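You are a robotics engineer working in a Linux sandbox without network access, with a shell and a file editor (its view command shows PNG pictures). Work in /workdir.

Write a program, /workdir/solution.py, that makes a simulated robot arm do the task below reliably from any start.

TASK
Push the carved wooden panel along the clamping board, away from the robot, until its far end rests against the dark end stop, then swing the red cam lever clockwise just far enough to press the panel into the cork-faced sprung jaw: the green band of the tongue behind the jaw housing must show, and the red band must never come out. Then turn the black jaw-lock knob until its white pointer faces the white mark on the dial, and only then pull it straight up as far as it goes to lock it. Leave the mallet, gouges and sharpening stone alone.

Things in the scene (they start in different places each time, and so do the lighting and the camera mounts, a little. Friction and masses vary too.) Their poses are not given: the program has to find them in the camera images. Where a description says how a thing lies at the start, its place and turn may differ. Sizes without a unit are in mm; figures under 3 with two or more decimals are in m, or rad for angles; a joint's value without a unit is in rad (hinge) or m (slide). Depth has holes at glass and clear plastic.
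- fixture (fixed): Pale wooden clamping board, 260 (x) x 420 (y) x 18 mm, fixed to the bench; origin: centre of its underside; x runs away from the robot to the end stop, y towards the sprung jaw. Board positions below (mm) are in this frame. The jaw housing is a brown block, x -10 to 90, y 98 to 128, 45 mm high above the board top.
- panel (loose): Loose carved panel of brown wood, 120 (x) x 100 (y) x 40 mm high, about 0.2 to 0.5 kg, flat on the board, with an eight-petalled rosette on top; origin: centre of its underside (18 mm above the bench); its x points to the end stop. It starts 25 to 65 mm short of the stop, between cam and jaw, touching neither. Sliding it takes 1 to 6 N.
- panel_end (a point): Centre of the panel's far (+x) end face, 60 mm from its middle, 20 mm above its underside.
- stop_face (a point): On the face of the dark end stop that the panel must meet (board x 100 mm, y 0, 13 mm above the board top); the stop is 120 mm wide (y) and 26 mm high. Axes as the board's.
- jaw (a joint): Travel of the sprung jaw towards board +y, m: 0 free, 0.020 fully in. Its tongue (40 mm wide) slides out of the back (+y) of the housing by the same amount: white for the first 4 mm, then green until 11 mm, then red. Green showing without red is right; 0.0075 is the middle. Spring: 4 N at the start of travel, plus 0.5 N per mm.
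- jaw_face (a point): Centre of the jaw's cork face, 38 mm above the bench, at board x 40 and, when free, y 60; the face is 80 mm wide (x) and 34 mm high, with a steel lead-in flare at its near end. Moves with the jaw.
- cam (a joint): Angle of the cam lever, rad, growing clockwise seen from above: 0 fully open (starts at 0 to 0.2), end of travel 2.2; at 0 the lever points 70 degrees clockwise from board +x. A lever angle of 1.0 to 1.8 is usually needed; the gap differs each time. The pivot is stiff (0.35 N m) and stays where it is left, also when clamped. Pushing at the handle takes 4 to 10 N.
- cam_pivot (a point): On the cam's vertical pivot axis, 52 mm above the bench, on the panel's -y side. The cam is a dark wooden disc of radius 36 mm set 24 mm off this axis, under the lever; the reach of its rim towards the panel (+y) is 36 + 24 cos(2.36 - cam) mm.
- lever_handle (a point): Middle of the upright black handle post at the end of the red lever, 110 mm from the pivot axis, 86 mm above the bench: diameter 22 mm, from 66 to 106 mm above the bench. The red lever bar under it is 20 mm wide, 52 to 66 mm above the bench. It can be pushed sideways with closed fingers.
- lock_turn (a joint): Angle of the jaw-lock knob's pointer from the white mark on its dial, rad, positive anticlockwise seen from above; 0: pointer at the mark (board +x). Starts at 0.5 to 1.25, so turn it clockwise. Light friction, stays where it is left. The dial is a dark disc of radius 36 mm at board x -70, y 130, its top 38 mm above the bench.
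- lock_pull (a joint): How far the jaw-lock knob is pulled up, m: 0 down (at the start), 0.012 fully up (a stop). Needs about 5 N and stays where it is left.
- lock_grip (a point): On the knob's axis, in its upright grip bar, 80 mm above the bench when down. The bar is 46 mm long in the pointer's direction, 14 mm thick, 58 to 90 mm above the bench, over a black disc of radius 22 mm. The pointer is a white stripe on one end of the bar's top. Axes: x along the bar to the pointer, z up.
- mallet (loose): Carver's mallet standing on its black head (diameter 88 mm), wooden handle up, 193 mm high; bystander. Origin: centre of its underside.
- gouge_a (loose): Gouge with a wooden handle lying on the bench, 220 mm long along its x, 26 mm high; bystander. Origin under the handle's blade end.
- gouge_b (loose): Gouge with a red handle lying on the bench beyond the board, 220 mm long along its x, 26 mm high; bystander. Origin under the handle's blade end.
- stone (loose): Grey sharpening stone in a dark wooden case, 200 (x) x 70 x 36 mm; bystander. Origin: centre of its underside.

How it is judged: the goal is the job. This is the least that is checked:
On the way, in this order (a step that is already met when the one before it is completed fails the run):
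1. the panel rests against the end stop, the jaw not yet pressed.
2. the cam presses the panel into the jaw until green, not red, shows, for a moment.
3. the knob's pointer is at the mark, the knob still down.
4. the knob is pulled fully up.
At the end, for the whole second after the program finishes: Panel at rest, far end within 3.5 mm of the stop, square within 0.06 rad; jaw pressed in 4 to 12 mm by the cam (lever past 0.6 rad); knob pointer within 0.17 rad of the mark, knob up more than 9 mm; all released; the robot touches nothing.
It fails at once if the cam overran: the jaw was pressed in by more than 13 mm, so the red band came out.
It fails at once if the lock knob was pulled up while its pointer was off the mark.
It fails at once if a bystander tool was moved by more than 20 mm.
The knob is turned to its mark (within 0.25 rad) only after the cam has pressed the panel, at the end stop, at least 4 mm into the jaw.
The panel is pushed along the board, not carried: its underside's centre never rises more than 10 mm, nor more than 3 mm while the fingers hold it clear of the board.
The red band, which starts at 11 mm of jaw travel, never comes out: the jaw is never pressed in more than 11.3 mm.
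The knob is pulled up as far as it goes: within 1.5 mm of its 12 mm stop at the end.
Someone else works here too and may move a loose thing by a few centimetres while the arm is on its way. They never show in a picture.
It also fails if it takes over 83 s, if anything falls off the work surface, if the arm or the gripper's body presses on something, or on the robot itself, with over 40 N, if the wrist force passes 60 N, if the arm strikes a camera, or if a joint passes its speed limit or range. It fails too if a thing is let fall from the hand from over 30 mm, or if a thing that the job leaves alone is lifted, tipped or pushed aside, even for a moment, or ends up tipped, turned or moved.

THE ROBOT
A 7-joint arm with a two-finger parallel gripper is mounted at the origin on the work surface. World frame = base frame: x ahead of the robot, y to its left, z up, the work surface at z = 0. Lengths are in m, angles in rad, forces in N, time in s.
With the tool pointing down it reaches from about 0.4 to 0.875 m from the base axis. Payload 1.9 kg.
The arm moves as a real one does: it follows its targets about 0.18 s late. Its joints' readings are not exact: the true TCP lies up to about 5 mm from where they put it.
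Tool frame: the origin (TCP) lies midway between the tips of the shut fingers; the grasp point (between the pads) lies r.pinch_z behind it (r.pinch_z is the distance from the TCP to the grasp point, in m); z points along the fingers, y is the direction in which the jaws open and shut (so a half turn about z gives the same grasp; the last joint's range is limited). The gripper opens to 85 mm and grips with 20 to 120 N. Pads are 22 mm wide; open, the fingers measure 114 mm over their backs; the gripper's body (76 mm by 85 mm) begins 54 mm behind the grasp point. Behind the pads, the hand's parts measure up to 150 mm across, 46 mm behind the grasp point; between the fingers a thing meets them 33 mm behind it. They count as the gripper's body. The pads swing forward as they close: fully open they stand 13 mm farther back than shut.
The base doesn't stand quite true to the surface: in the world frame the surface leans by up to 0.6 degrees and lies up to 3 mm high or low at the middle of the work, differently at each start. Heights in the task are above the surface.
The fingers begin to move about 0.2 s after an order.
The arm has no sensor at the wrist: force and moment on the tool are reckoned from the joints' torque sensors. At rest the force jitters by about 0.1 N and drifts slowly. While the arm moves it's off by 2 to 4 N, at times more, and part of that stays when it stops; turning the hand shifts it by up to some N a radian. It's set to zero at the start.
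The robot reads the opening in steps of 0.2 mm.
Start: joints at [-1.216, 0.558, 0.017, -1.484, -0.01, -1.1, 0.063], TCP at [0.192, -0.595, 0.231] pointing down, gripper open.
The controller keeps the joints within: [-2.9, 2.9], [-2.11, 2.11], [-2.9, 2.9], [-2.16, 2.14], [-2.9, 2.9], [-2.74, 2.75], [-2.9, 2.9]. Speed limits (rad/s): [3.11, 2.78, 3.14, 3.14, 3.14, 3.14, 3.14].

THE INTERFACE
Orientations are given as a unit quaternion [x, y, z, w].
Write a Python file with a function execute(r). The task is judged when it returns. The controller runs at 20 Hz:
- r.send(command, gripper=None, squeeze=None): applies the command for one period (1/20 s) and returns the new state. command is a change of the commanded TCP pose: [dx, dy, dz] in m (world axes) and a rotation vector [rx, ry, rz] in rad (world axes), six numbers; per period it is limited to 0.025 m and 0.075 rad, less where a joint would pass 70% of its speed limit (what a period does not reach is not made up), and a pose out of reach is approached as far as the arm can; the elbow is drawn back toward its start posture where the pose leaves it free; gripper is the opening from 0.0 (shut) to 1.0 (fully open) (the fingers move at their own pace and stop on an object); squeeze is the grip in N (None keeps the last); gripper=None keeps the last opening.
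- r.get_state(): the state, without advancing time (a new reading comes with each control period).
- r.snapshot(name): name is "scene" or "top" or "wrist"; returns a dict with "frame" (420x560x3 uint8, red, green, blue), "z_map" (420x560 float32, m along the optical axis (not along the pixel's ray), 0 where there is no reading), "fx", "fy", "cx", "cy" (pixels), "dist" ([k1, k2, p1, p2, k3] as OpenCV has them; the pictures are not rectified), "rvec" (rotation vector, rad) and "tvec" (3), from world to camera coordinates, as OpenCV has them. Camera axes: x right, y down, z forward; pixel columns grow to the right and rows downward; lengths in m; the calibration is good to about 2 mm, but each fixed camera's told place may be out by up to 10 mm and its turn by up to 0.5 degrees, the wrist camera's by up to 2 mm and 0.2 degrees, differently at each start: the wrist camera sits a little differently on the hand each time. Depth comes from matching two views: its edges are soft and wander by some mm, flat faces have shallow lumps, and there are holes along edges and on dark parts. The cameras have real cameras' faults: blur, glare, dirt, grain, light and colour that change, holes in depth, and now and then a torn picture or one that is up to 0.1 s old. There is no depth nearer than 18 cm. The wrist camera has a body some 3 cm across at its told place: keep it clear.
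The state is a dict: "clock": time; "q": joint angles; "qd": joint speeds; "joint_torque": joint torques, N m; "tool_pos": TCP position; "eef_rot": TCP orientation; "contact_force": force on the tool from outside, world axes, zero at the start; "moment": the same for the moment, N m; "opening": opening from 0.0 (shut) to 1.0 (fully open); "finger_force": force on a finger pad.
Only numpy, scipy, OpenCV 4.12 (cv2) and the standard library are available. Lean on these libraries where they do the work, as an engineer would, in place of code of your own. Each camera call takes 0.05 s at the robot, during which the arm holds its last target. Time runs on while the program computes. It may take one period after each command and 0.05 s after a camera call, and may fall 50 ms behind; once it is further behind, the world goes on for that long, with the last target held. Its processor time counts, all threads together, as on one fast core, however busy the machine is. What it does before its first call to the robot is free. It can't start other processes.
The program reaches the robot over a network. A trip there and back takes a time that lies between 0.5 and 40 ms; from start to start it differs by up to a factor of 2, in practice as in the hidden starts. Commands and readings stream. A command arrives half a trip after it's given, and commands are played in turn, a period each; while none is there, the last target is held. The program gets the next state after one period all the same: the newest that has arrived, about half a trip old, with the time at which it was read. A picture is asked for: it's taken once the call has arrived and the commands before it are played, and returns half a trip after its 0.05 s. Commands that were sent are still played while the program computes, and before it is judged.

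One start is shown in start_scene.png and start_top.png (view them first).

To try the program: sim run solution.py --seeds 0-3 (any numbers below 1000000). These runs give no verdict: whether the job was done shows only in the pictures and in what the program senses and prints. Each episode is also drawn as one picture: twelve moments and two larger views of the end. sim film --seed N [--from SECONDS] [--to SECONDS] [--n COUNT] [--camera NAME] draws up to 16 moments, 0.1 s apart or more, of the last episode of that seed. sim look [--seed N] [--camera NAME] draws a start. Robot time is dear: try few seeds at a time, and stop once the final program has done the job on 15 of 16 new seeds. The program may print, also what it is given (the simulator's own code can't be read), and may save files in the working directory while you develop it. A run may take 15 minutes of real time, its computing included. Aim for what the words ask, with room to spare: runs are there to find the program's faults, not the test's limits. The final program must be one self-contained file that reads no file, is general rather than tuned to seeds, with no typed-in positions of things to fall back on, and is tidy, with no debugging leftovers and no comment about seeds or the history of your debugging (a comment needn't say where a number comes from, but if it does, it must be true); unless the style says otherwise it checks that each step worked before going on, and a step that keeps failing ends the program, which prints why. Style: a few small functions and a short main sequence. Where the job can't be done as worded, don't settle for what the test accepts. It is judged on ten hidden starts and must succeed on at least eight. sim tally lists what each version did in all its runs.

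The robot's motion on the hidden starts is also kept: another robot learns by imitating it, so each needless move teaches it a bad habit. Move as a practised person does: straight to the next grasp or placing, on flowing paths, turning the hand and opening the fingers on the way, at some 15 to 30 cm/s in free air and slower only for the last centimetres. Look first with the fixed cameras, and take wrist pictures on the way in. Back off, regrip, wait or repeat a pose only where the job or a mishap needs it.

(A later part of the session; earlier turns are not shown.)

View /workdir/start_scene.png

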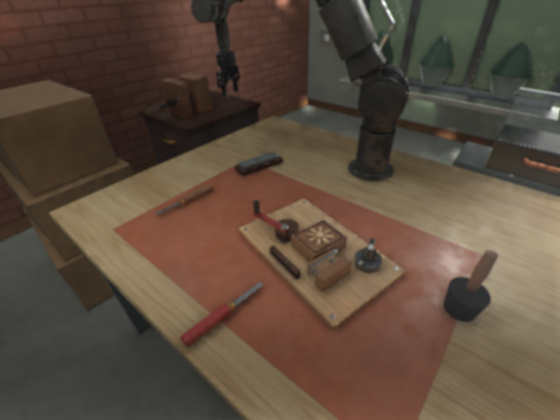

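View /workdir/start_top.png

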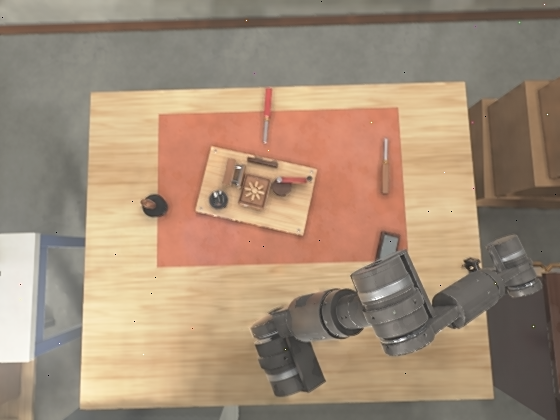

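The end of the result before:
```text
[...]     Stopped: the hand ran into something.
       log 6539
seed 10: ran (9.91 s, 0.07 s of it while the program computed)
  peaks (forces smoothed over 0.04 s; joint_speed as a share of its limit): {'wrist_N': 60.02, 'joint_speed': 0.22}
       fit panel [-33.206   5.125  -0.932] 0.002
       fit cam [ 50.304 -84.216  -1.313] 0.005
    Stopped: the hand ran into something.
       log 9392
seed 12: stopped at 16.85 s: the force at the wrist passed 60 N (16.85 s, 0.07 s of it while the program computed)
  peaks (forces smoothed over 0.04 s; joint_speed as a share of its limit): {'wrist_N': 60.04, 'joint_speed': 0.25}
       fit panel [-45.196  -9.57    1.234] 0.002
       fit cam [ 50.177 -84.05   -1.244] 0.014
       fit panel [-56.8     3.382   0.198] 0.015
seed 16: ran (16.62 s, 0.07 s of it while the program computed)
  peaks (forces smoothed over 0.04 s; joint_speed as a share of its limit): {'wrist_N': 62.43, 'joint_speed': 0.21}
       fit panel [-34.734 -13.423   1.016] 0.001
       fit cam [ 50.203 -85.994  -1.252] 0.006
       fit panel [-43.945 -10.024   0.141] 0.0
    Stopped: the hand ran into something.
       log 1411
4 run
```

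```bash
cd /workdir; cat > dev/tw.py <<'E'
import sys,pickle,numpy as np
from scipy.spatial.transform import Rotation as Ro
np.set_printoptions(suppress=True,linewidth=200)
L=pickle.load(open('dev/L%s.pkl'%sys.argv[1],'rb')); M={i:n for n,i in L['m']}; st=int(sys.argv[2]); print(sys.argv[1],L['m'])
T=[i for n,i in L['m'] if n=='twist']; U=[i for n,i in L['m'] if n=='up']
for a,b in zip(T,U+[len(L['s'])]):
  s0=L['s'][a-4]
  for i in range(a-2,min(b+8,len(L['s'])),st):
    s=L['s'][i]; R=Ro.from_quat(s['eef_rot']); m=R.inv().apply(s['moment']-s0['moment']); F=R.inv().apply(s['contact_force']-s0['contact_force']); B=Ro.from_quat(s['board'][1])
    print('%.2f'%s['clock'],(s['pos']*1e3).round(1),((s['aim']-s['pos'])*1e3).round(1),s['F'].round(0),'yaw %.2f imb %.2f mz %.2f'%(s['yaw'],m[0]+.165*F[1],m[2]),((R.inv()*B).apply([0,0,1])[:2]*1e3).round(0),s['qd'][[1,3]].round(3),M.get(i,''))
E
python3 dev/tw.py 9392 1; python3 dev/tw.py 6539 2;python3 dev/tw.py 1411 2
```

```text
9392 [('press', 93), ('twist', 125), ('up', 185)]
6.39 [-33.8   4.7  64.3] [ 0.6  0.4 -1.3] [0. 1. 0.] yaw -0.47 imb -0.10 mz 0.07 [1. 1.] [0.015 0.013] 
6.44 [-33.7   4.7  64.2] [ 0.5  0.4 -1.3] [-2.  2. 10.] yaw -0.47 imb -0.64 mz 0.22 [1. 1.] [0.009 0.007] 
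6.49 [-33.6   4.7  64.1] [ 0.3  0.4 -0.4] [-4.  3. 15.] yaw -0.47 imb -0.87 mz 0.22 [1. 1.] [0.003 0.004] twist
6.54 [-33.6   4.7  64.1] [0.  0.2 0. ] [-3.  3. 15.] yaw -0.47 imb -0.84 mz 0.22 [1. 1.] [-0.     0.003] 
6.59 [-33.7   4.7  64.2] [-0.5 -0.2 -0. ] [-3.  3. 12.] yaw -0.47 imb -0.68 mz 0.14 [1. 1.] [-0.     0.001] 
6.64 [-33.7   4.7  64.2] [-1.1 -0.6 -0.3] [-2.  2.  8.] yaw -0.46 imb -0.42 mz 0.06 [1. 1.] [ 0.002 -0.   ] 
6.69 [-33.7   4.7  64.2] [-2.  -1.1 -0.7] [-2.  2.  7.] yaw -0.46 imb -0.30 mz 0.01 [1. 1.] [ 0.    -0.001] 
6.74 [-33.7   4.7  64.2] [-3.  -1.7 -0.8] [-2.  1.  7.] yaw -0.46 imb -0.30 mz 0.05 [1. 1.] [-0. -0.] 
6.79 [-33.7   4.7  64.2] [-4.2 -2.3 -0.8] [-2.  1.  7.] yaw -0.45 imb -0.06 mz -0.03 [1. 1.] [ 0.001 -0.   ] 
6.84 [-33.4   4.7  64.2] [-5.8 -3.  -0.9] [-2.  0.  8.] yaw -0.44 imb -0.34 mz -0.00 [2. 1.] [-0. -0.] 
6.89 [-32.9   4.7  64.2] [-7.7 -3.8 -0.7] [-3.  1. 10.] yaw -0.44 imb -0.53 mz 0.11 [ 3. -0.] [ 0.    -0.001] 
6.94 [-32.9   4.7  64.1] [-9.2 -4.6 -0.4] [-3.  6. 23.] yaw -0.43 imb -0.88 mz 0.15 [ 4. -1.] [-0.011 -0.039] 
6.99 [-33.3   4.3  64.1] [-10.5  -4.9   0.8] [ 0.  8. 22.] yaw -0.41 imb -0.86 mz 0.06 [ 6. -1.] [-0.029 -0.067] 
7.04 [-33.9   3.4  64.3] [-11.5  -4.7   0.6] [ 2.  3. 11.] yaw -0.40 imb -0.18 mz -0.13 [ 8. -1.] [-0.043 -0.093] 
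7.09 [-35.4   2.5  64.3] [-11.7  -4.6  -0.5] [2. 1. 3.] yaw -0.38 imb 0.16 mz -0.32 [8. 0.] [-0.049 -0.111] 
7.14 [-37.6   1.6  64.3] [-11.3  -4.4  -1.2] [3. 0. 1.] yaw -0.36 imb 0.01 mz -0.32 [7. 1.] [-0.048 -0.12 ] 
7.19 [-39.3   0.8  64.2] [-11.3  -4.2  -1.3] [2. 3. 5.] yaw -0.34 imb -0.09 mz -0.10 [7. 2.] [-0.047 -0.114] 
7.24 [-40.5   0.2  64.2] [-11.9  -4.1  -1. ] [ 3.  3. 16.] yaw -0.32 imb -0.61 mz -0.04 [8. 2.] [-0.046 -0.107] 
7.29 [-41.6  -0.5  64.1] [-12.5  -3.9   0.1] [ 4.  2. 20.] yaw -0.30 imb -0.47 mz -0.22 [9. 2.] [-0.051 -0.113] 
7.34 [-42.9  -1.2  64.2] [-12.9  -3.6   0.4] [ 4.  3. 17.] yaw -0.27 imb -0.60 mz -0.04 [10.  2.] [-0.055 -0.119] 
7.39 [-44.8  -1.9  64.2] [-12.6  -3.2   0.1] [4. 1. 9.] yaw -0.25 imb -0.18 mz -0.30 [10.  3.] [-0.06 -0.13] 
7.44 [-47.1  -2.5  64.3] [-11.8  -2.9  -0.6] [2. 1. 4.] yaw -0.22 imb -0.08 mz -0.01 [8. 3.] [-0.059 -0.135] 
7.49 [-49.2  -3.   64.3] [-11.2  -2.5  -1.1] [ 2. -1.  5.] yaw -0.20 imb 0.53 mz -0.25 [8. 4.] [-0.054 -0.125] 
7.54 [-50.7  -3.4  64.3] [-11.1  -2.2  -1. ] [ 3. -1.  7.] yaw -0.17 imb 0.92 mz -0.20 [8. 4.] [-0.049 -0.112] 
7.59 [-51.7  -3.7  64.2] [-11.3  -1.9  -0.7] [ 3.  1. 13.] yaw -0.14 imb 0.51 mz 0.19 [10.  5.] [-0.045 -0.102] 
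7.64 [-52.7  -4.   64.2] [-11.4  -1.6  -0.2] [ 5. -0. 15.] yaw -0.12 imb 0.66 mz 0.01 [11.  5.] [-0.046 -0.101] 
7.69 [-53.9  -4.1  64.3] [-11.2  -1.4   0. ] [ 6. -1. 13.] yaw -0.09 imb 0.78 mz -0.25 [11.  5.] [-0.048 -0.102] 
7.74 [-55.3  -4.2  64.3] [-10.5  -1.1  -0.2] [ 6. -1.  9.] yaw -0.06 imb 0.83 mz -0.30 [11.  5.] [-0.05  -0.101] 
7.79 [-56.9  -4.2  64.3] [-9.5 -0.9 -0.7] [4. 0. 5.] yaw -0.03 imb 0.56 mz -0.06 [10.  5.] [-0.045 -0.097] 
7.84 [-58.3  -4.1  64.3] [-8.6 -0.7 -1. ] [ 3. -0.  7.] yaw 0.00 imb 0.53 mz -0.03 [9. 5.] [-0.04  -0.085] 
7.89 [-59.1  -4.   64.3] [-7.9 -0.5 -0.7] [ 3. -2. 10.] yaw 0.03 imb 0.96 mz -0.05 [9. 5.] [-0.032 -0.07 ] 
7.94 [-59.7  -3.9  64.3] [-7.4 -0.3 -0.4] [ 4. -0. 16.] yaw 0.07 imb 0.53 mz -0.02 [9. 5.] [-0.028 -0.057] 
7.99 [-60.1  -3.8  64.3] [-6.9 -0.1  0.1] [ 4. -2. 14.] yaw 0.10 imb 1.09 mz -0.18 [9. 5.] [-0.025 -0.05 ] 
8.04 [-60.6  -3.6  64.3] [-6.1  0.1 -0.1] [ 3. -1. 12.] yaw 0.13 imb 0.89 mz -0.08 [9. 5.] [-0.025 -0.044] 
8.09 [-61.   -3.3  64.3] [-5.2  0.1 -0.4] [ 3. -0.  8.] yaw 0.16 imb 0.57 mz -0.09 [8. 5.] [-0.023 -0.039] 
8.14 [-61.4  -2.9  64.3] [-4.1  0.1 -0.7] [ 3. -1.  7.] yaw 0.19 imb 0.55 mz -0.15 [8. 4.] [-0.019 -0.03 ] 
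8.19 [-61.4  -2.6  64.3] [-3.3  0.1 -0.8] [ 2. -1. 11.] yaw 0.22 imb 0.73 mz -0.25 [7. 4.] [-0.012 -0.018] 
8.24 [-61.   -2.3  64.3] [-2.6  0.1 -0.4] [-0. -1. 16.] yaw 0.25 imb 0.48 mz 0.12 [7. 4.] [-0.007 -0.007] 
8.29 [-60.4  -2.1  64.2] [-2.1  0.1  0.1] [ 1. -2. 20.] yaw 0.28 imb 0.82 mz -0.21 [8. 4.] [-0.005  0.001] 
8.34 [-59.6  -1.8  64.2] [-1.6  0.1  0.5] [-0. -2. 20.] yaw 0.31 imb 0.94 mz -0.08 [8. 4.] [-0.005 -0.   ] 
8.39 [-58.9  -1.6  64.2] [-1.  -0.   0.5] [ 0. -1. 18.] yaw 0.33 imb 0.69 mz -0.04 [9. 4.] [-0.009  0.001] 
8.44 [-58.1  -1.3  64.2] [-0.2 -0.2  0.3] [ 0. -2. 18.] yaw 0.36 imb 0.70 mz -0.09 [9. 4.] [-0.006 -0.   ] 
8.49 [-57.8  -1.1  64.2] [ 1.  -0.2  0.4] [ 1. -2. 22.] yaw 0.39 imb 0.62 mz 0.13 [8. 3.] [-0.005  0.002] 
8.54 [-57.7  -1.1  64.1] [ 2.5 -0.2  0.8] [ 0. -2. 33.] yaw 0.41 imb 0.37 mz 0.41 [7. 3.] [-0.003  0.003] 
8.59 [-57.6  -1.2  64.1] [ 4.  -0.1  1.8] [ 1. -1. 34.] yaw 0.43 imb -0.08 mz 0.16 [6. 2.] [0.004 0.03 ] 
8.64 [-57.5  -1.3  64.3] [5.5 0.  1.8] [-2. -1.  9.] yaw 0.44 imb -0.00 mz -0.02 [4. 1.] [0.005 0.045] 
8.69 [-56.5  -1.2  64.8] [ 6.1 -0.1 -1.1] [ 1. -1. -0.] yaw 0.45 imb 0.45 mz -0.06 [3. 1.] [-0.003  0.077] 
8.74 [-54.6  -1.   65.6] [ 5.7 -0.3 -2.3] [2. 0. 0.] yaw 0.46 imb 0.34 mz -0.21 [5. 2.] [0.006 0.1  ] 
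8.79 [-52.4  -0.8  66. ] [ 5.  -0.6 -1.9] [ 1. -2. -1.] yaw 0.46 imb 0.77 mz -0.04 [5. 3.] [0.039 0.102] 
8.84 [-50.5  -0.5  65.7] [ 4.4 -1.  -1.3] [ 1. -1. -1.] yaw 0.47 imb 0.60 mz -0.09 [5. 3.] [0.058 0.1  ] 
8.89 [-48.9  -0.4  65.2] [ 4.  -1.2 -1.1] [ 2. -1.  0.] yaw 0.47 imb 0.59 mz -0.22 [4. 2.] [0.057 0.096] 
8.94 [-47.5  -0.1  64.9] [ 3.6 -1.5 -1.1] [ 3. -2. -0.] yaw 0.47 imb 0.80 mz -0.33 [3. 2.] [0.046 0.092] 
8.99 [-46.3   0.5  64.6] [ 3.2 -2.2 -1.2] [ 2. -1. -0.] yaw 0.47 imb 0.64 mz -0.29 [ 3. -0.] [0.04  0.085] 
9.04 [-45.1   0.5  64.4] [ 2.6 -2.3 -1.4] [ 3. -1.  1.] yaw 0.47 imb 0.85 mz -0.48 [ 3. -1.] [0.037 0.077] 
9.09 [-44.2  -0.2  64.4] [ 2.  -1.6 -1.3] [0. 1. 8.] yaw 0.47 imb 0.62 mz -0.31 [ 3. -1.] [0.032 0.07 ] 
9.14 [-43.2  -1.2  64.3] [ 1.2 -0.6 -0.7] [-1.  2. 10.] yaw 0.47 imb 0.26 mz -0.14 [ 3. -1.] [0.03  0.062] 
9.19 [-42.3  -2.   64.3] [ 0.3  0.1 -0.4] [-1.  2. 12.] yaw 0.47 imb 0.14 mz -0.14 [ 3. -1.] [0.023 0.051] 
9.24 [-41.7  -2.6  64.4] [-0.3  0.7 -0.3] [-1.  1.  9.] yaw 0.47 imb 0.43 mz -0.18 [ 3. -2.] [0.014 0.039] 
9.29 [-41.3  -3.1  64.4] [-0.7  1.3 -0.7] [1. 1. 2.] yaw 0.46 imb 0.63 mz -0.17 [ 3. -2.] [0.011 0.028] 
9.34 [-41.2  -3.6  64.5] [-0.8  1.8 -1.4] [ 2.  0. -2.] yaw 0.46 imb 0.87 mz -0.29 [ 3. -2.] [0.009 0.021] 
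9.39 [-41.2  -3.8  64.5] [-0.8  2.  -1.7] [ 3.  0. -1.] yaw 0.46 imb 0.88 mz -0.37 [ 3. -2.] [0.012 0.02 ] 
9.44 [-41.2  -3.8  64.4] [-0.8  2.  -1.5] [2. 0. 5.] yaw 0.46 imb 0.53 mz -0.29 [ 3. -2.] [0.015 0.021] 
9.49 [-41.1  -3.8  64.3] [-0.9  2.  -0.5] [ 1.  0. 11.] yaw 0.46 imb 0.31 mz -0.26 [ 3. -2.] [0.013 0.021] up
9.54 [-41.1  -3.8  64.3] [-0.9  2.   2.1] [ 0. -0. 12.] yaw 0.46 imb 0.28 mz -0.22 [ 2. -2.] [0.009 0.021] 
9.59 [-41.1  -3.7  64.5] [-1.2  1.9  6.1] [ 3. -2.  1.] yaw 0.46 imb 0.69 mz -0.30 [ 3. -2.] [0.002 0.024] 
9.64 [-41.6  -3.5  64.7] [-1.2  1.7 11.7] [ 1. -0. -2.] yaw 0.46 imb 0.55 mz -0.05 [ 1. -3.] [-0.001  0.03 ] 
9.69 [-41.6  -4.1  65.9] [-2.4  2.2 18. ] [  6. -10.  33.] yaw 0.45 imb -1.18 mz -0.20 [-0. -3.] [-0.034  0.099] 
9.74 [-41.1  -4.8  68.5] [-0.5  0.8 -2.6] [ 5. -2.  1.] yaw 0.43 imb 0.61 mz -0.24 [-1. -2.] [-0.088  0.06 ] 
6539 [('press', 105), ('twist', 133), ('up', 199)]
6.77 [-38.4 -19.9  63.5] [ 0.   0.3 -1.4] [-1.  0.  2.] yaw 0.56 imb -0.09 mz -0.03 [1. 0.] [0.013 0.015] 
6.87 [-38.4 -19.9  63.4] [-0.1  0.4 -0.3] [-5.  2. 14.] yaw 0.56 imb 0.02 mz -0.05 [1. 0.] [0.008 0.014] twist
6.97 [-38.4 -19.9  63.5] [-0.7  0.5 -0.3] [-3. -0.  4.] yaw 0.56 imb 0.08 mz -0.10 [2. 0.] [0.004 0.011] 
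7.07 [-38.3 -19.9  63.7] [-1.8  0.6 -1.6] [-1. -0.  0.] yaw 0.55 imb -0.07 mz -0.04 [2. 1.] [0.007 0.011] 
7.17 [-39.1 -19.8  63.5] [-2.6  0.8 -1.4] [ 1. -0.  7.] yaw 0.55 imb 0.13 mz -0.17 [2. 1.] [0.014 0.012] 
7.27 [-39.7 -19.8  63.5] [-4.   1.2 -0.5] [ 1. -0.  8.] yaw 0.53 imb 0.03 mz 0.06 [3. 1.] [ 0.006 -0.001] 
7.37 [-41.1 -19.6  63.7] [-4.8  1.5 -1.3] [-1. -2.  0.] yaw 0.50 imb 0.24 mz -0.18 [3. 1.] [0.002 0.001] 
7.47 [-42.1 -18.9  63.9] [-6.3  1.6 -1.6] [-1. -0. -0.] yaw 0.47 imb -0.09 mz -0.06 [4. 2.] [0.008 0.   ] 
7.57 [-43.2 -18.4  64. ] [-8.   1.9 -1.5] [-0.  0.  0.] yaw 0.43 imb 0.02 mz -0.01 [6. 2.] [ 0.009 -0.   ] 
7.67 [-44.4 -17.8  64.3] [-9.5  2.3 -1.7] [ 1. -0.  0.] yaw 0.38 imb 0.02 mz -0.05 [8. 3.] [ 0.003 -0.021] 
7.77 [-47.8 -16.8  64.2] [-8.8  2.5 -1.4] [-1. -0.  0.] yaw 0.34 imb 0.06 mz -0.07 [7. 3.] [ 0.003 -0.028] 
7.87 [-50.6 -15.7  64.4] [-8.6  2.7 -1.7] [-1. -0. -1.] yaw 0.28 imb -0.07 mz -0.12 [7. 2.] [ 0.006 -0.018] 
7.97 [-53.2 -14.5  64.5] [-8.4  2.9 -1.5] [ 0. -1. -0.] yaw 0.23 imb 0.23 mz -0.15 [7. 2.] [ 0.012 -0.017] 
8.07 [-55.8 -13.2  64.6] [-7.9  3.  -1.7] [ 0. -1.  1.] yaw 0.17 imb 0.23 mz -0.15 [7. 2.] [ 0.015 -0.012] 
8.17 [-58.  -11.8  64.7] [-7.3  3.1 -1.5] [-0.  0.  1.] yaw 0.10 imb -0.11 mz -0.07 [7. 1.] [ 0.018 -0.005] 
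8.27 [-60.  -10.3  64.8] [-6.6  3.2 -1.6] [-0. -1. -0.] yaw 0.04 imb 0.16 mz -0.22 [7. 1.] [0.024 0.001] 
8.37 [-62.   -8.9  64.7] [-5.4  3.2 -1.6] [ 0. -0.  0.] yaw -0.03 imb 0.00 mz -0.14 [8. 0.] [0.032 0.   ] 
8.47 [-64.1  -7.5  64.4] [-3.5  3.1 -1.4] [ 1. -2. -0.] yaw -0.09 imb 0.18 mz -0.17 [7. 0.] [0.038 0.001] 
8.57 [-66.1  -6.2  63.8] [-1.   3.1 -1.2] [3. 0. 4.] yaw -0.16 imb -0.50 mz -0.15 [7. 1.] [0.042 0.011] 
8.67 [-67.3  -5.4  63.6] [1.1 3.4 0.5] [ 4. -1. 15.] yaw -0.22 imb -0.57 mz -0.35 [7. 1.] [0.048 0.049] 
8.77 [-67.4  -4.3  63.7] [ 2.7  3.2 -0.2] [ 3. -2.  6.] yaw -0.29 imb -0.21 mz -0.21 [6. 1.] [0.055 0.061] 
8.87 [-67.1  -3.   63.7] [ 4.4  2.6 -1.1] [ 2. -2.  4.] yaw -0.35 imb -0.34 mz -0.23 [4. 2.] [0.065 0.081] 
8.97 [-65.6  -2.3  63.6] [ 5.3  2.4 -0.4] [-0. -1. 19.] yaw -0.42 imb -0.49 mz -0.41 [4. 2.] [0.071 0.098] 
9.07 [-63.6  -1.7  63.6] [6.  2.1 0.5] [-1. -1. 15.] yaw -0.47 imb -0.23 mz -0.45 [4. 3.] [0.068 0.098] 
9.17 [-61.7  -0.9  63.6] [ 7.   1.6 -0.8] [ 0. -0.  5.] yaw -0.52 imb -0.22 mz -0.22 [3. 3.] [0.058 0.088] 
9.27 [-59.9  -0.6  63.5] [ 8.1  1.2 -0.2] [-6. -1. 22.] yaw -0.55 imb 0.53 mz -0.37 [1. 5.] [0.039 0.073] 
9.37 [-56.9  -0.5  63.5] [7.9 1.2 0.8] [-3. -1. 14.] yaw -0.56 imb 0.12 mz -0.22 [2. 4.] [0.023 0.073] 
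9.47 [-53.5  -0.4  63.8] [ 7.   0.9 -1.7] [ 1. -2.  0.] yaw -0.56 imb 0.07 mz -0.21 [3. 3.] [0.022 0.075] 
9.57 [-50.2  -0.1  63.9] [ 5.8  0.5 -1.5] [ 0. -2.  1.] yaw -0.56 imb 0.13 mz -0.31 [4. 2.] [0.034 0.077] 
9.67 [-47.5   0.5  63.5] [ 4.6 -0.3 -1.2] [-3. -2.  9.] yaw -0.56 imb -0.38 mz -0.19 [3. 1.] [0.021 0.054] 
9.77 [-45.7   0.6  63.5] [ 3.6 -0.5 -0.1] [-4. -1. 13.] yaw -0.56 imb -0.62 mz -0.20 [1. 2.] [0.004 0.035] 
9.87 [-43.8   0.7  63.6] [ 1.8 -0.5 -1. ] [ 0. -2.  1.] yaw -0.56 imb 0.03 mz -0.21 [3. 1.] [0.    0.023] 
9.97 [-42.7   0.8  63.6] [ 0.7 -0.7 -1.4] [ 0. -1.  0.] yaw -0.56 imb -0.26 mz -0.19 [3. 1.] [-0.     0.006] 
10.07 [-42.6   0.8  63.3] [ 0.6 -0.6 -0.3] [-3.  4. 22.] yaw -0.56 imb -1.04 mz -0.06 [1. 1.] [-0.003  0.003] 
10.17 [-42.6   0.8  63.3] [ 0.6 -0.6  1.8] [-4.  6. 34.] yaw -0.56 imb -0.71 mz -0.14 [-1.  2.] [-0.001  0.005] up
1411 [('press', 107), ('twist', 136), ('up', 199), ('press', 237), ('twist', 283), ('up', 318)]
6.94 [-34.7 -13.8  63.5] [-0.   0.3 -1.3] [-2. -1.  5.] yaw 0.51 imb -0.22 mz -0.02 [-77.   0.] [0.013 0.012] 
7.04 [-34.7 -13.8  63.4] [-0.2  0.3 -0.5] [-3. -0. 12.] yaw 0.51 imb -0.26 mz -0.05 [-77.   0.] [0.008 0.011] twist
7.14 [-34.6 -13.7  63.4] [-0.9  0.2 -0.5] [-2. -1.  7.] yaw 0.51 imb -0.23 mz -0.13 [-77.   0.] [0.003 0.008] 
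7.24 [-34.7 -13.7  63.6] [-2.2 -0.  -1.3] [ 0. -1.  1.] yaw 0.50 imb -0.10 mz -0.11 [-76.   0.] [0.005 0.007] 
7.34 [-35.5 -13.7  63.5] [-3.3 -0.2 -1.3] [ 1. -1.  4.] yaw 0.49 imb -0.12 mz -0.14 [-76.   0.] [ 0.012 -0.   ] 
7.44 [-36.2 -13.8  63.4] [-5.  -0.3 -0.7] [ 2.  1. 10.] yaw 0.48 imb -0.18 mz -0.17 [-74.   1.] [0.006 0.001] 
7.54 [-37.6 -13.6  63.6] [-6.4 -0.6 -1. ] [-0. -2.  2.] yaw 0.45 imb -0.10 mz -0.04 [-73.   1.] [ 0.002 -0.001] 
7.64 [-39.2 -13.1  63.9] [-7.7 -1.1 -1.6] [-0. -0. -1.] yaw 0.42 imb 0.08 mz -0.09 [-72.   0.] [0.004 0.   ] 
7.74 [-40.7 -12.5  64. ] [-9.4 -1.5 -1.7] [-1. -0.  0.] yaw 0.38 imb -0.05 mz 0.05 [-70.   0.] [ 0.01 -0.  ] 
7.84 [-43.7 -12.5  63.8] [-9.6 -1.2 -1.3] [-0. -1. -1.] yaw 0.33 imb -0.02 mz -0.11 [-70.  -0.] [ 0.006 -0.052] 
7.94 [-48.3 -13.1  63.6] [-8.1 -0.1 -1.3] [2. 0. 3.] yaw 0.29 imb -0.16 mz -0.09 [-73.   0.] [ 0.001 -0.036] 
8.04 [-51.9 -13.   63.6] [-7.4  0.6 -1.2] [ 1. -1.  4.] yaw 0.23 imb -0.18 mz -0.03 [-74.   0.] [ 0.007 -0.019] 
8.14 [-55.  -12.5  63.6] [-7.   0.9 -1.2] [-0. -2.  2.] yaw 0.18 imb -0.06 mz 0.04 [-74.   0.] [ 0.01  -0.011] 
8.24 [-57.6 -11.7  63.6] [-6.5  1.1 -1.1] [ 2. -2.  5.] yaw 0.12 imb -0.31 mz -0.16 [-75.  -0.] [ 0.012 -0.004] 
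8.34 [-59.7 -10.8  63.6] [-6.1  1.3 -1.1] [ 0. -3.  5.] yaw 0.06 imb -0.34 mz -0.06 [-75.  -0.] [0.014 0.   ] 
8.44 [-61.5 -10.1  63.5] [-5.3  1.7 -0.9] [-0. -1.  8.] yaw -0.00 imb -0.26 mz 0.17 [-75.  -1.] [ 0.017 -0.   ] 
8.54 [-63.8  -9.7  63.4] [-3.4  2.5 -0.3] [ 4. -2. 15.] yaw -0.07 imb -0.42 mz -0.27 [-77.  -0.] [0.019 0.   ] 
8.64 [-66.9  -9.8  63.4] [-0.1  3.6  0.5] [ 3. -1. 21.] yaw -0.13 imb -0.08 mz -0.04 [-83.   2.] [ 0.021 -0.001] 
8.74 [-69.4  -9.5  63.5] [3.2 4.3 0.3] [ 2. -2. 12.] yaw -0.20 imb 0.06 mz -0.15 [-90.   4.] [0.029 0.047] 
8.84 [-70.   -8.6  63.6] [ 5.4  4.2 -0.7] [-2. -3. 10.] yaw -0.26 imb 0.26 mz -0.08 [-95.   5.] [0.041 0.064] 
8.94 [-69.3  -7.7  63.5] [6.7 4.  0.2] [-2. -3. 22.] yaw -0.32 imb 0.42 mz -0.24 [-100.    5.] [0.047 0.082] 
9.04 [-68.   -6.8  63.5] [8.  3.6 0.9] [-4. -4. 19.] yaw -0.38 imb 0.44 mz -0.16 [-106.    5.] [0.04  0.084] 
9.14 [-66.5  -5.3  63.7] [ 9.3  2.5 -0.4] [-4. -5.  9.] yaw -0.43 imb 0.11 mz -0.12 [-111.    5.] [0.04  0.089] 
9.24 [-64.8  -3.7  63.6] [10.6  1.  -0.4] [-6. -4. 17.] yaw -0.47 imb 0.34 mz 0.03 [-117.    5.] [0.046 0.083] 
9.34 [-63.2  -3.1  63.5] [12.1  0.4  1.2] [-10.  -4.  31.] yaw -0.49 imb 0.49 mz -0.10 [-122.    7.] [0.03  0.071] 
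9.44 [-59.8  -2.6  63.7] [11.6 -0.2  0.7] [-7. -3. 12.] yaw -0.50 imb 0.18 mz 0.20 [-121.    5.] [0.017 0.079] 
9.54 [-56.1  -2.   63.9] [10.4 -0.9 -1.1] [-4. -4.  2.] yaw -0.50 imb -0.07 mz 0.03 [-120.    3.] [0.028 0.067] 
9.64 [-53.5  -2.3  63.5] [ 9.8 -0.8 -0.4] [-9. -1. 21.] yaw -0.51 imb 0.08 mz 0.22 [-121.    3.] [0.035 0.063] 
9.74 [-52.   -2.5  63.4] [ 9.5 -0.7  1.8] [-12.  -3.  32.] yaw -0.51 imb 0.16 mz 0.14 [-124.    4.] [0.016 0.047] 
9.84 [-49.6  -2.2  63.7] [ 7.6 -1.1  0.4] [-5. -4.  9.] yaw -0.51 imb -0.22 mz 0.12 [-123.    2.] [0.002 0.039] 
9.94 [-47.6  -1.8  63.9] [ 5.6 -1.4 -1.2] [-3. -3.  2.] yaw -0.51 imb -0.30 mz 0.20 [-121.   -0.] [0.013 0.026] 
10.04 [-46.2  -2.3  63.6] [ 4.2 -1.  -0.8] [-6. -0. 15.] yaw -0.51 imb -0.34 mz 0.23 [-122.    0.] [0.02  0.026] 
10.14 [-45.9  -2.5  63.4] [ 3.9 -0.7  0.9] [-8.  2. 24.] yaw -0.51 imb -0.24 mz 0.26 [-123.    1.] [0.001 0.005] 
10.24 [-45.9  -2.5  63.5] [ 3.9 -0.8  4.7] [-6. -0. 19.] yaw -0.51 imb -0.18 mz 0.23 [-123.    1.] [-0.001  0.007] 
10.34 [-45.9  -2.8  63.8] [ 2.9 -0.4 15.7] [-2.  1.  5.] yaw -0.51 imb 0.01 mz 0.34 [-124.    3.] [-0.011  0.014] 
10.44 [-45.6  -4.3  68.3] [-1.7  1.1 29.4] [-1. -1. -1.] yaw -0.48 imb -0.08 mz 0.34 [-123.    5.] [-0.162 -0.006] 
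10.54 [-47.5  -5.3  80.3] [-11.3   2.1  40.3] [-1. -3. -2.] yaw -0.42 imb 0.01 mz -0.00 [-122.    6.] [-0.345 -0.001] 
14.35 [-43.9 -10.3  63.5] [-0.1  0.3 -1.1] [0. 1. 7.] yaw 0.07 imb -0.12 mz 0.05 [-84.   0.] [ 0.004 -0.   ] 
14.45 [-43.9 -10.4  63.4] [-0.3  0.2 -0.5] [-0.  1. 10.] yaw 0.07 imb -0.15 mz 0.07 [-84.   0.] [0.001 0.001] twist
14.55 [-43.9 -10.4  63.4] [-2.2 -0.3 -0.4] [-0.  1. 11.] yaw 0.07 imb -0.16 mz 0.09 [-84.   0.] [0.001 0.   ] 
14.65 [-44.  -10.4  63.3] [-5.5 -1.1 -0.3] [ 3.  3. 20.] yaw 0.07 imb -0.31 mz 0.05 [-83.  -0.] [-0.003 -0.024] 
14.75 [-44.  -10.4  63. ] [-9.8 -1.7  2.1] [ 8.  5. 51.] yaw 0.07 imb -0.89 mz -0.40 [-80.  -1.] [-0.008 -0.025] 
14.85 [-45.6 -10.6  63.2] [-13.   -1.4   2.9] [10.  1. 30.] yaw 0.06 imb -1.03 mz -0.07 [-78.  -3.] [-0.036 -0.093] 
14.95 [-52.9 -11.7  63.5] [-10.1   0.5   0. ] [ 4.  1. 12.] yaw 0.04 imb -0.31 mz 0.15 [-85.  -1.] [-0.027 -0.11 ] 
15.05 [-57.  -11.8  63.2] [-9.3  2.2  0.4] [11. -2. 32.] yaw 0.03 imb -0.40 mz -0.26 [-85.  -0.] [-0.002 -0.048] 
15.15 [-58.8 -11.2  63.1] [-9.1  3.5  2.4] [13. -5. 40.] yaw 0.02 imb -0.37 mz -0.22 [-81.   1.] [-0.005 -0.038] 
15.25 [-62.5  -9.8  63.3] [-4.9  4.1  1.3] [ 7. -3. 21.] yaw -0.00 imb -0.01 mz -0.02 [-83.   1.] [-0.009 -0.035] 
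15.35 [-64.4  -8.   63.4] [-0.1  3.9  0.4] [ 3. -4. 15.] yaw -0.02 imb -0.04 mz -0.06 [-84.   1.] [-0.001 -0.001] 
15.45 [-65.7  -6.7  63.5] [ 6.   3.6 -0.4] [ 4. -2. 13.] yaw -0.04 imb -0.10 mz -0.07 [-86.   1.] [0.007 0.002] 
15.55 [-66.1  -6.6  63.2] [12.2  3.9  1.2] [ 0. -4. 33.] yaw -0.05 imb 0.11 mz -0.43 [-91.   2.] [0.043 0.084] 
15.65 [-65.2  -5.9  63.2] [17.2  3.1  2.3] [-9. -6. 39.] yaw -0.06 imb 0.41 mz -0.12 [-100.    5.] [0.044 0.11 ] 
15.75 [-60.2  -3.6  63.5] [16.5  0.5  0.8] [-4. -2. 12.] yaw -0.06 imb 0.27 mz 0.04 [-99.   4.] [0.041 0.144] 
15.85 [-54.4  -2.6  63.4] [12.4 -0.6 -0.7] [-4.  1. 13.] yaw -0.07 imb 0.07 mz 0.16 [-96.   2.] [0.049 0.103] 
15.95 [-52.3  -3.2  63. ] [10.3 -0.   2.2] [-14.   4.  51.] yaw -0.07 imb 0.08 mz -0.14 [-101.    2.] [0.024 0.051] 
16.05 [-51.3  -3.4  63.1] [9.3 0.1 3.3] [-11.  -1.  37.] yaw -0.07 imb 0.05 mz -0.00 [-102.    2.] [0.002 0.015] 
16.15 [-51.   -3.2  63.3] [ 9.  -0.   1.5] [-7. -4. 26.] yaw -0.07 imb -0.03 mz 0.00 [-102.    2.] [-0.001  0.008] 
16.25 [-50.7  -3.2  63.3] [ 8.6 -0.   5.3] [-7. -0. 22.] yaw -0.07 imb 0.00 mz 0.01 [-102.    2.] [0.002 0.003] 
16.35 [-50.6  -3.2  63.4] [ 7.6 -0.1 16.4] [-2. -3. 13.] yaw -0.07 imb -0.01 mz 0.01 [-102.    2.] [-0.003  0.016] 
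16.45 [-49.9  -3.6  67.7] [-0.5  0.9 -3. ] [ 0.  2. -1.] yaw -0.07 imb 0.08 mz 0.22 [-104.    1.] [-0.139  0.022]
```

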